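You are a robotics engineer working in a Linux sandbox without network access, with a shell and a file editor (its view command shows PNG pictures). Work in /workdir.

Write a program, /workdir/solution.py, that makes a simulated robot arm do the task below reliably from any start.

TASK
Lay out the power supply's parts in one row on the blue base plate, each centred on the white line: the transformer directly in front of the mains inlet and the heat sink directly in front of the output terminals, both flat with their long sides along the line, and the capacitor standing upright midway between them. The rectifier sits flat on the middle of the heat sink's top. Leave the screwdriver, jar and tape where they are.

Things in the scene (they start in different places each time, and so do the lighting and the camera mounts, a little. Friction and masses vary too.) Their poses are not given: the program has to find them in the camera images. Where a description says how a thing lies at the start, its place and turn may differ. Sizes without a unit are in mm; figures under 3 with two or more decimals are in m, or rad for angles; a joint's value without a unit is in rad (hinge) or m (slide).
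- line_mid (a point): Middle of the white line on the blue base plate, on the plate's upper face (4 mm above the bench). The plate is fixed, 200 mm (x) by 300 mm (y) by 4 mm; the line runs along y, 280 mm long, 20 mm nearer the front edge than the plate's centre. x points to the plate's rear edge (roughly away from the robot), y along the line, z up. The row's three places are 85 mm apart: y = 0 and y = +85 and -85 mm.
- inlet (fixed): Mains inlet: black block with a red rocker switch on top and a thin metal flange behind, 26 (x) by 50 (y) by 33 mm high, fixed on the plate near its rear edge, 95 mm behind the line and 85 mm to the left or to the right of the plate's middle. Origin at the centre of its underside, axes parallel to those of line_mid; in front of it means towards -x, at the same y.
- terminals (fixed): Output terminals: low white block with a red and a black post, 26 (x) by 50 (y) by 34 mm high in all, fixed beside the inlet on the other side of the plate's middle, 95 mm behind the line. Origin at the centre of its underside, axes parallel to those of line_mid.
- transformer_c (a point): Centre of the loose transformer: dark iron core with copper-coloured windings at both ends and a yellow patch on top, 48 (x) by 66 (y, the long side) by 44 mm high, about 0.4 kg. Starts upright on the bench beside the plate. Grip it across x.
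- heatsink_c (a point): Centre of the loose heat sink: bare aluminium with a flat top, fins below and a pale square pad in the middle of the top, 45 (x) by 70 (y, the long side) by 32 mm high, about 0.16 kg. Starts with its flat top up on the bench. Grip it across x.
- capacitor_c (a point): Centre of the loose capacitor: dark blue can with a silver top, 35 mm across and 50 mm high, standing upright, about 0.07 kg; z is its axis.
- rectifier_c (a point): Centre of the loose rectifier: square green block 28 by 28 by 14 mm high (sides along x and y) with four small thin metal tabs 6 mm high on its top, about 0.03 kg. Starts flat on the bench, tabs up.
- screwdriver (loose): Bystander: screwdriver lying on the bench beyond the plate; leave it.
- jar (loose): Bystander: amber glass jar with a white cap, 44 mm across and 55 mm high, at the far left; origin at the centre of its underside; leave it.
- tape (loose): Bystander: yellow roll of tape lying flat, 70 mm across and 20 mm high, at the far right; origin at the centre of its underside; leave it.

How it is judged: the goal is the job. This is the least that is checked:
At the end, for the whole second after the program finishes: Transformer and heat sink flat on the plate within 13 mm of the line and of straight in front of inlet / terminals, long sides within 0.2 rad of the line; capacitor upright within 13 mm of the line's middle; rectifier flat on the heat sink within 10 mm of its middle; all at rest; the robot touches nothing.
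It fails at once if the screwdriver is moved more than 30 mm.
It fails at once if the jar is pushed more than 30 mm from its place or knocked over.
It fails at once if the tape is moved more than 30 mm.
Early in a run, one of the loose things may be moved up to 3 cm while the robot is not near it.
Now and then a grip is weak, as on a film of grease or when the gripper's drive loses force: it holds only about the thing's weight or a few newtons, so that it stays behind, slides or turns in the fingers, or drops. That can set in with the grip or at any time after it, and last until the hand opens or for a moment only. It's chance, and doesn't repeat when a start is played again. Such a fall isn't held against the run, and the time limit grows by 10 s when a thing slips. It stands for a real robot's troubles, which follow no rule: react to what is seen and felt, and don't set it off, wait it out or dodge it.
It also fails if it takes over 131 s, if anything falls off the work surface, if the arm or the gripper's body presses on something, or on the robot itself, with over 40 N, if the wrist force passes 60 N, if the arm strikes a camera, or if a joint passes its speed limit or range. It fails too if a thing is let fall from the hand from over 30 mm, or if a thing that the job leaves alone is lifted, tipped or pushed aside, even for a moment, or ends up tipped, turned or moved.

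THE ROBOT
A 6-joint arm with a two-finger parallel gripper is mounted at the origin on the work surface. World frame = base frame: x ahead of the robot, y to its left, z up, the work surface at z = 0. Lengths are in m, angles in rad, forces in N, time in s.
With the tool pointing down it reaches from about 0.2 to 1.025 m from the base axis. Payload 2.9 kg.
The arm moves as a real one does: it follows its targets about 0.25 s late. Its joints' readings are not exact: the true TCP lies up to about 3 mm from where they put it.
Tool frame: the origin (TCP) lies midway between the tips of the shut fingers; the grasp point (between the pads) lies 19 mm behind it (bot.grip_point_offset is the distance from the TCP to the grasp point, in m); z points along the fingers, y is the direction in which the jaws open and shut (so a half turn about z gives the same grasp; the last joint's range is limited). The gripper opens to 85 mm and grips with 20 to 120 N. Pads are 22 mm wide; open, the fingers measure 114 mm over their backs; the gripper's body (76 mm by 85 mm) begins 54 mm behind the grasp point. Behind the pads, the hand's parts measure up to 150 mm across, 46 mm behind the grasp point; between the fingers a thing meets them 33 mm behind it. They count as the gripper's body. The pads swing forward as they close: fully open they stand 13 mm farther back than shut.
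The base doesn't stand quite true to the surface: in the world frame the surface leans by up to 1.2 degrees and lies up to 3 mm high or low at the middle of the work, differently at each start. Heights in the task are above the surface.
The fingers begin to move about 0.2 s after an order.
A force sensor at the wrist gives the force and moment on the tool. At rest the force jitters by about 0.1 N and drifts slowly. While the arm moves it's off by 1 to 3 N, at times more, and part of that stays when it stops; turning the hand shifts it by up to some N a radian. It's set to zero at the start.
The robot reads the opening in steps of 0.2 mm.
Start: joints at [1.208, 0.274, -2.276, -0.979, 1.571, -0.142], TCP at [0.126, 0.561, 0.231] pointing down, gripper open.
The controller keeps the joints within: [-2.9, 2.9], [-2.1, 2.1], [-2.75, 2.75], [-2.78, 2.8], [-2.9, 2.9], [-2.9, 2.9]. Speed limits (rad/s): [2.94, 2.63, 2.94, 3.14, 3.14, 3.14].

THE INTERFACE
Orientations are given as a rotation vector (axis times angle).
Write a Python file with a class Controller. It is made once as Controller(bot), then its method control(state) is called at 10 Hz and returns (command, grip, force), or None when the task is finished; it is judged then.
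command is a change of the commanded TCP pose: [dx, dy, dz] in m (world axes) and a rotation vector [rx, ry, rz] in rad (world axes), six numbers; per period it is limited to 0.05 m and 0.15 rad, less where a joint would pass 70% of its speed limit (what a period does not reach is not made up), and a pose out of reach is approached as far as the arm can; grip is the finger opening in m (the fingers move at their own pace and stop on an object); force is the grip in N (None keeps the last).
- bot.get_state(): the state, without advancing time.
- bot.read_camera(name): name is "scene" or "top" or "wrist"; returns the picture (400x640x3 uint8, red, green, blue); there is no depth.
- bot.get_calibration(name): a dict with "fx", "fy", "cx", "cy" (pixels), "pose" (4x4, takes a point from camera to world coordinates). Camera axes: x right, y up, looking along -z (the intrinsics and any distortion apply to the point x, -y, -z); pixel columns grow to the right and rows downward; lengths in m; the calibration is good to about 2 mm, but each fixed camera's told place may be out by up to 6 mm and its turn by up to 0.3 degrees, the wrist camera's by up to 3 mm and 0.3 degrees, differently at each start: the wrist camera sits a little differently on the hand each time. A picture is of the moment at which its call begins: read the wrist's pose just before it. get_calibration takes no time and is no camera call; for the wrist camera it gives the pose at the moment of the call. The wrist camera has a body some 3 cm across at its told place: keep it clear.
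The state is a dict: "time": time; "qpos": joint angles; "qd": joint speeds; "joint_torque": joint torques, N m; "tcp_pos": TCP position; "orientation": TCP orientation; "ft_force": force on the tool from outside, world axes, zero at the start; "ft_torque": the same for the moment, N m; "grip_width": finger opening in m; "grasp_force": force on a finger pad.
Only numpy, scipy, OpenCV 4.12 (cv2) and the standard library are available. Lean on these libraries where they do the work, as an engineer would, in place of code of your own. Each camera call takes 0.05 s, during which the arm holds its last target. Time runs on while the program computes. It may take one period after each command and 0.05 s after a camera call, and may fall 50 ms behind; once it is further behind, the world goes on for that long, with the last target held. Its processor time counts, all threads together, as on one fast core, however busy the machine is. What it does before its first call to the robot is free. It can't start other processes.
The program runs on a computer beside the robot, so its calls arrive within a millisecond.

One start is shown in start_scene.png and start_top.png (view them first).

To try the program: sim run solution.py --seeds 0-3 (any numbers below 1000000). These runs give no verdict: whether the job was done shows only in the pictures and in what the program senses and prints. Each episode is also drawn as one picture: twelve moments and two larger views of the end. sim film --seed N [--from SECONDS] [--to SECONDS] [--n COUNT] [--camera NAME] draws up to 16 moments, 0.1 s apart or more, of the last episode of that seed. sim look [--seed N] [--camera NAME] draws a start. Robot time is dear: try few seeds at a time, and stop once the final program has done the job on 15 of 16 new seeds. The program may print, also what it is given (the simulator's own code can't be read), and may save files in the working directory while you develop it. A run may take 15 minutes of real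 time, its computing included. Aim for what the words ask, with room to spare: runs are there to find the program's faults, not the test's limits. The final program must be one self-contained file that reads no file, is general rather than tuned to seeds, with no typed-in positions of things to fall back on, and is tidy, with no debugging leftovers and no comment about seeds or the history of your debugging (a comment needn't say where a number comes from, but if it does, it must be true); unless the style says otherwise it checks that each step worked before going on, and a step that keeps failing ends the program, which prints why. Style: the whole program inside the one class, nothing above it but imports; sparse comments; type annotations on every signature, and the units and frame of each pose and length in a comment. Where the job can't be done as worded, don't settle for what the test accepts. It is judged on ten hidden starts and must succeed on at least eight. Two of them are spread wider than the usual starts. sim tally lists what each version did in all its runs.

View /workdir/start_scene.png

View /workdir/start_top.png

```bash
cd /workdir; ls -la; sim --help; sim run --help; sim look --help; nproc; python3 -c "import cv2,scipy;print(cv2.__version__)"
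```

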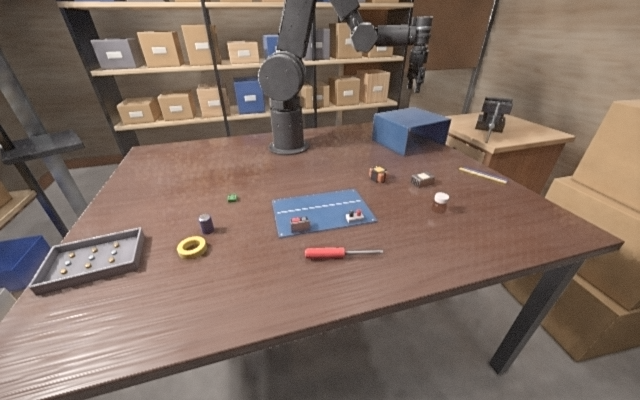

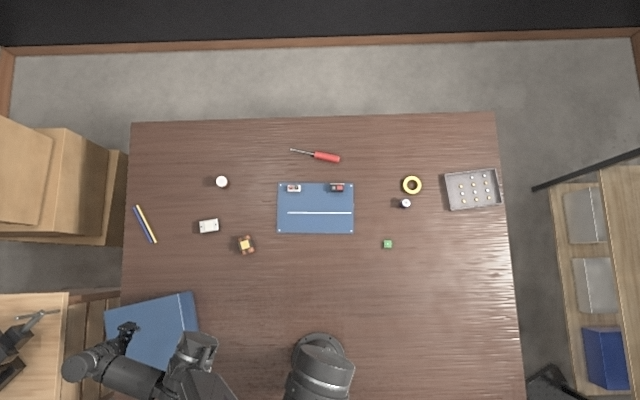

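```text
total 676
drwxr-xr-x  3 agent agent   4096 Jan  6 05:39 .
drwxr-xr-x 23 root  root    4096 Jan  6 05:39 ..
drwxr-xr-x  2 agent agent   4096 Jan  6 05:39 pics
-rw-r--r--  1 agent agent 363203 Jan  1  1970 start_scene.png
-rw-r--r--  1 agent agent 314106 Jan  1  1970 start_top.png
usage: sim [-h] {run,look,film,tally} ...

positional arguments:
  {run,look,film,tally}

options:
  -h, --help            show this help message and exit
usage: sim run [-h] [--seeds SEEDS] [--film] program

positional arguments:
  program

options:
  -h, --help     show this help message and exit
  --seeds SEEDS
  --film
usage: sim look [-h] [--seed SEED] [--camera CAMERA]

options:
  -h, --help       show this help message and exit
  --seed SEED
  --camera CAMERA
4
4.12.0
```

```bash
cd /workdir; for s in 1 2 3 4 5 6; do sim look --seed $s --camera top; done; sim look --seed 1 --camera wrist; ls pics; sim tally
```

```text
picture: /workdir/pics/look_1.png
picture: /workdir/pics/look_2.png
picture: /workdir/pics/look_3.png
picture: /workdir/pics/look_4.png
picture: /workdir/pics/look_5.png
picture: /workdir/pics/look_6.png
picture: /workdir/pics/look_7.png
look_1.png
look_2.png
look_3.png
look_4.png
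look_5.png
look_6.png
look_7.png
no runs yet
```

```bash
cd /workdir; for s in 7 8 9 10 11 12; do sim look --seed $s --camera top; done; python3 -c "
import cv2,numpy as np
im=[cv2.imread(f'pics/look_{i}.png') for i in [1,2,3,4,5,6,8,9,10,11,12,13]]
print(im[0].shape)
im=[cv2.resize(i[90:400,90:550],None,fx=1.4,fy=1.4,interpolation=cv2.INTER_CUBIC) for i in im]
cv2.imwrite('m.png',np.vstack([np.hstack(im[i:i+3]) for i in range(0,12,3)]))"
```

View /workdir/m.png

View /workdir/pics/look_7.png

```text
picture: /workdir/pics/look_8.png
picture: /workdir/pics/look_9.png
picture: /workdir/pics/look_10.png
picture: /workdir/pics/look_11.png
picture: /workdir/pics/look_12.png
picture: /workdir/pics/look_13.png
(400, 640, 3)
```

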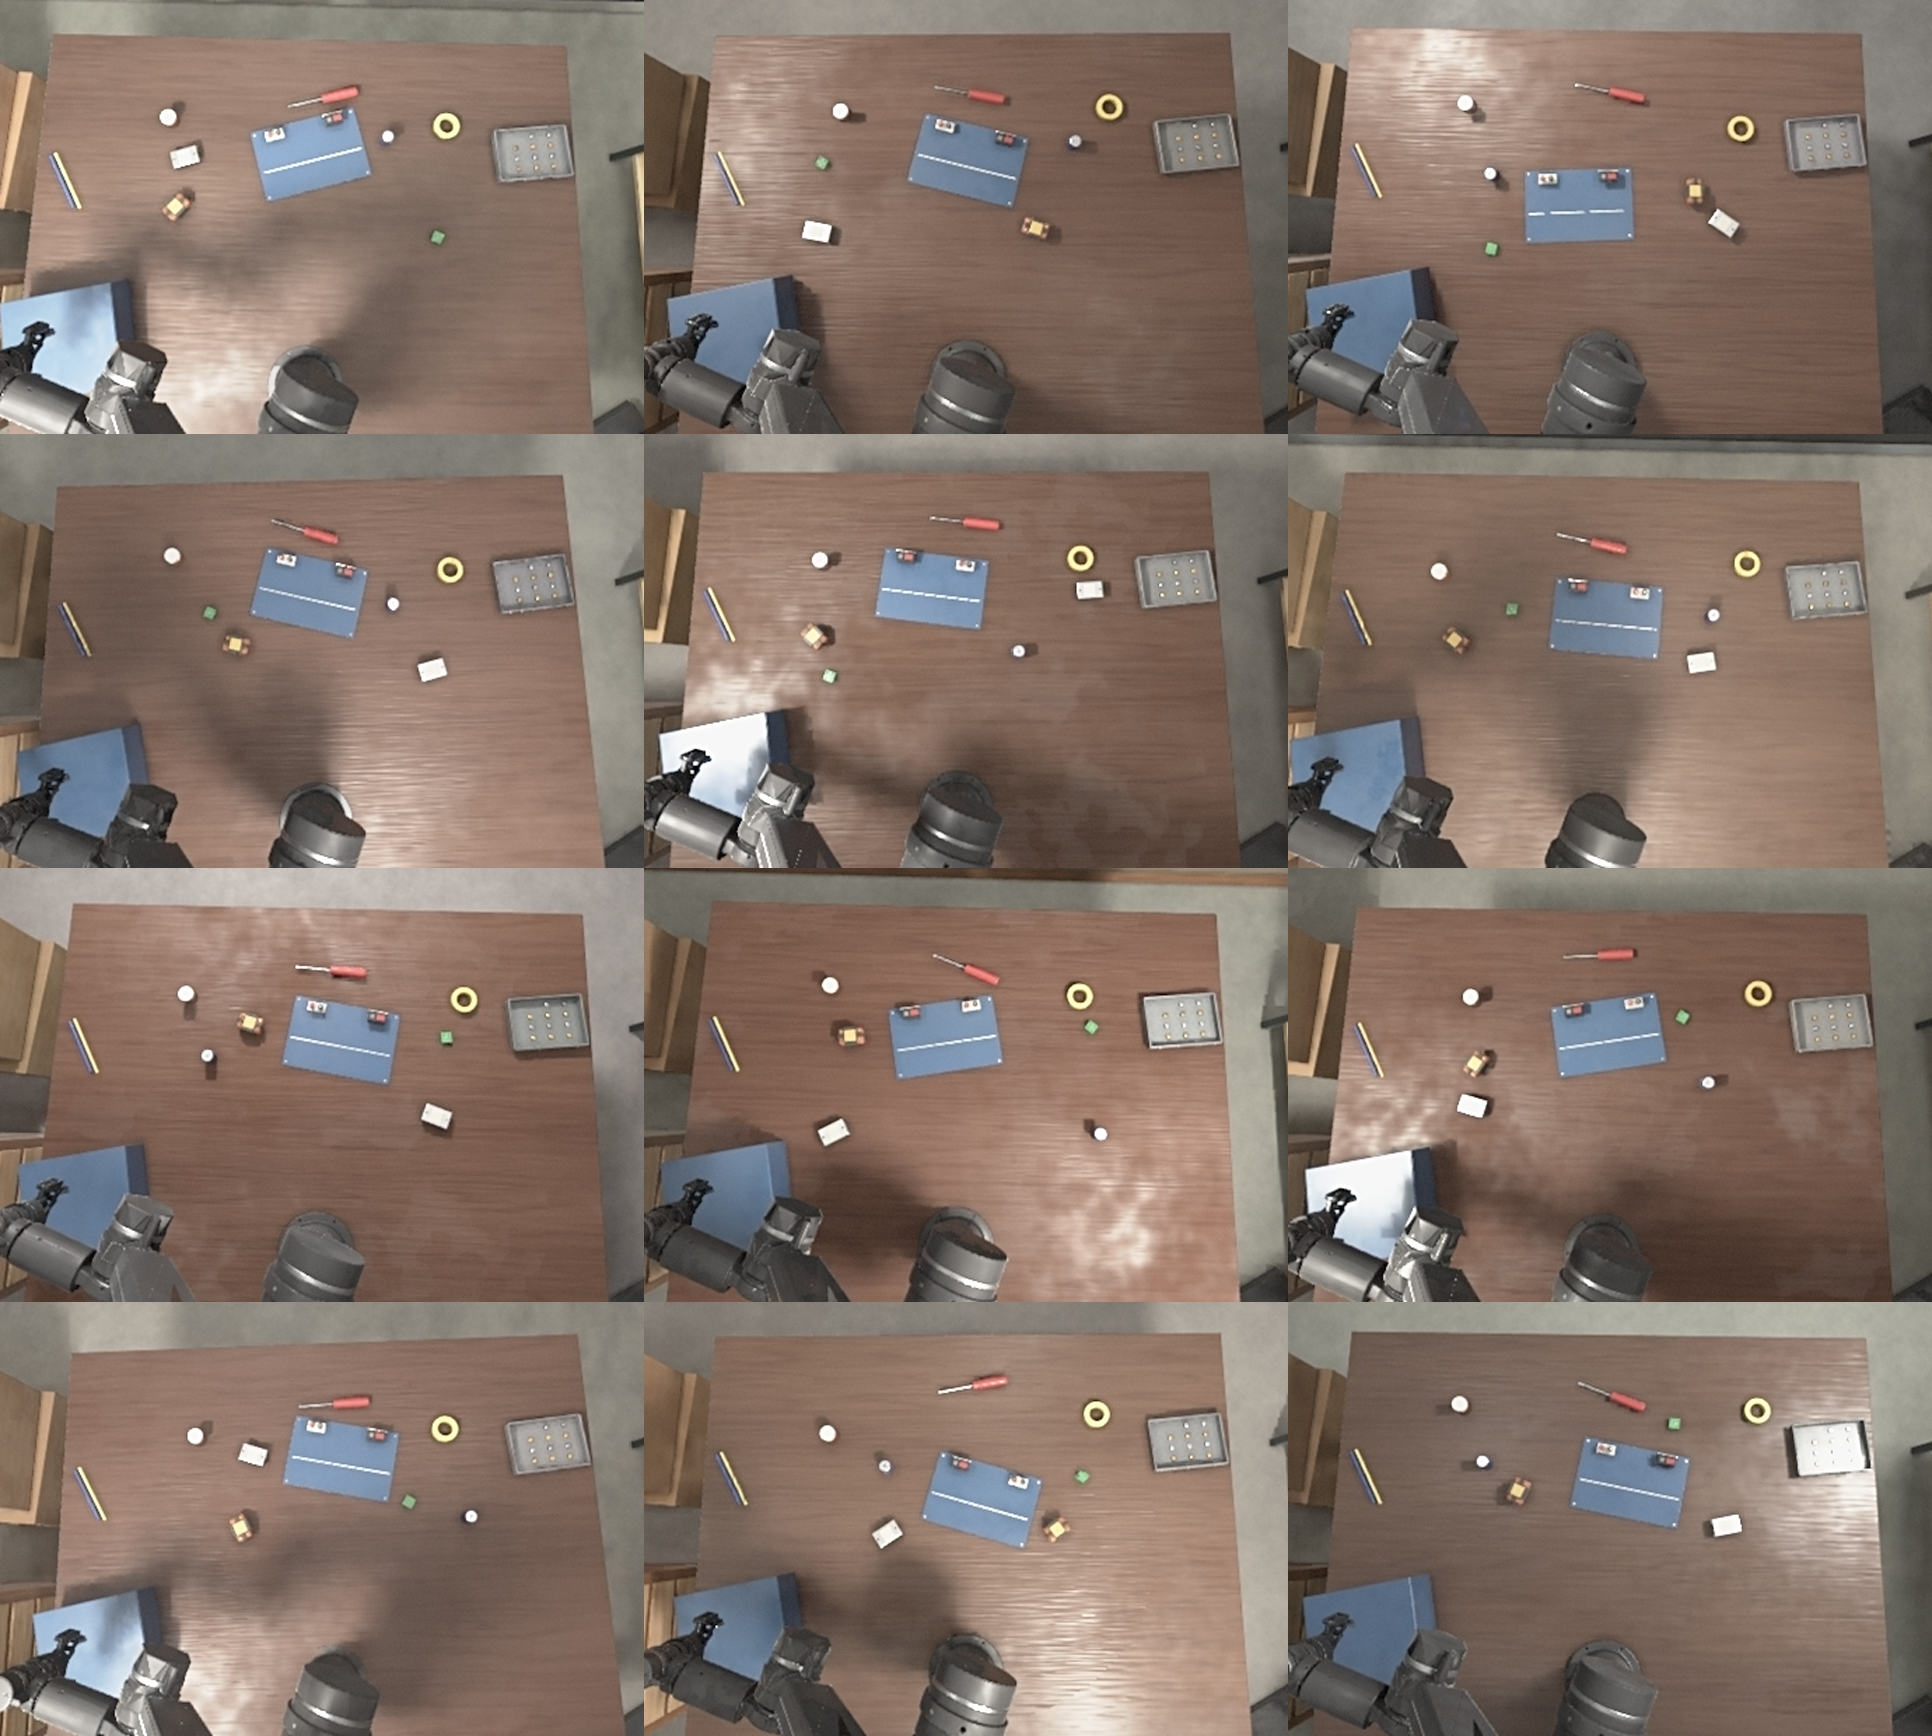

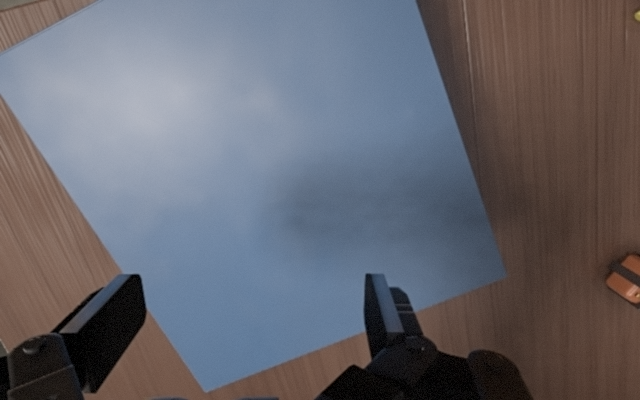

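```bash
cd /workdir; mkdir -p d; cat > p0.py <<'E'
import numpy as np, pickle, time
class Controller:
    def __init__(s,bot): s.bot=bot
    def control(s,st):
        d={n:(s.bot.get_calibration(n),s.bot.read_camera(n)) for n in ('top','scene','wrist')}
        d['st']=st
        np.set_printoptions(precision=4,suppress=True)
        print(st,s.bot.grip_point_offset)
        for n in ('top','scene','wrist'): print(n,d[n][0])
        pickle.dump(d,open(f'd/s_{int(d["top"][1].sum())}.pkl','wb'))
        return None
E
sim run p0.py --seeds 1-1; ls d pics
```

```text
seed 1: ran (1.45 s)
  peaks (forces smoothed over 0.04 s; joint_speed as a share of its limit): {'wrist_N': 0.02, 'joint_speed': 0.0}
  printed:
    {'time': 0.0, 'qpos': array([ 1.2077,  0.2743, -2.2762, -0.9785,  1.5708, -0.1423]), 'qd': array([-0.0003,  0.0002, -0.0008,  0.    ,  0.0007,  0.0007]), 'joint_torque': array([ -0.7104, -39.8065,  20.2119,  -6.3824,   0.0167,   0.0278]), 'tcp_pos': array([0.1258, 0.5607, 0.2308]), 'orientation': array([ 2.4522,  1.9628, -0.0017]), 'ft_force': array([0., 0., 0.]), 'ft_torque': array([0.0057, 0.0038, 0.0021]), 'grasp_force': 0.0, 'grip_width': 0.08542799999999999} 0.0187
    top {'fx': 369.67460220945617, 'fy': 369.67460220945617, 'cx': 323.83149129765445, 'cy': 199.9364245834174, 'pose': array([[ 0.0145,  0.9872, -0.1588,  0.376 ],
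           [-0.9996,  0.0179,  0.0198, -0.0136],
           [ 0.0224,  0.1584,  0.9871,  1.4259],
           [ 0.    ,  0.    ,  0.    ,  1.    ]])}
    scene {'fx': 275.5128656393195, 'fy': 275.5128656393195, 'cx': 318.4560135385897, 'cy': 199.86997388626523, 'pose': array([[ 0.2391, -0.5423,  0.8055,  1.2762],
           [ 0.9708,  0.1515, -0.1861, -0.195 ],
           [-0.0211,  0.8264,  0.5627,  0.4949],
           [ 0.    ,  0.    ,  0.    ,  1.    ]])}
    wrist {'fx': 379.78916393400306, 'fy': 379.78916393400306, 'cx': 316.67117283870994, 'cy': 198.52061715678138, 'pose': array([[ 0.9759,  0.2071,  0.0686,  0.1644],
           [-0.2182,  0.9271,  0.3047,  0.6336],
           [-0.0005, -0.3123,  0.95  ,  0.3745],
           [ 0.    ,  0.    ,  0.    ,  1.    ]])}
1 run
d:
s_93546373.pkl

pics:
look_1.png
look_10.png
look_11.png
look_12.png
look_13.png
look_2.png
look_3.png
look_4.png
look_5.png
look_6.png
look_7.png
look_8.png
look_9.png
```

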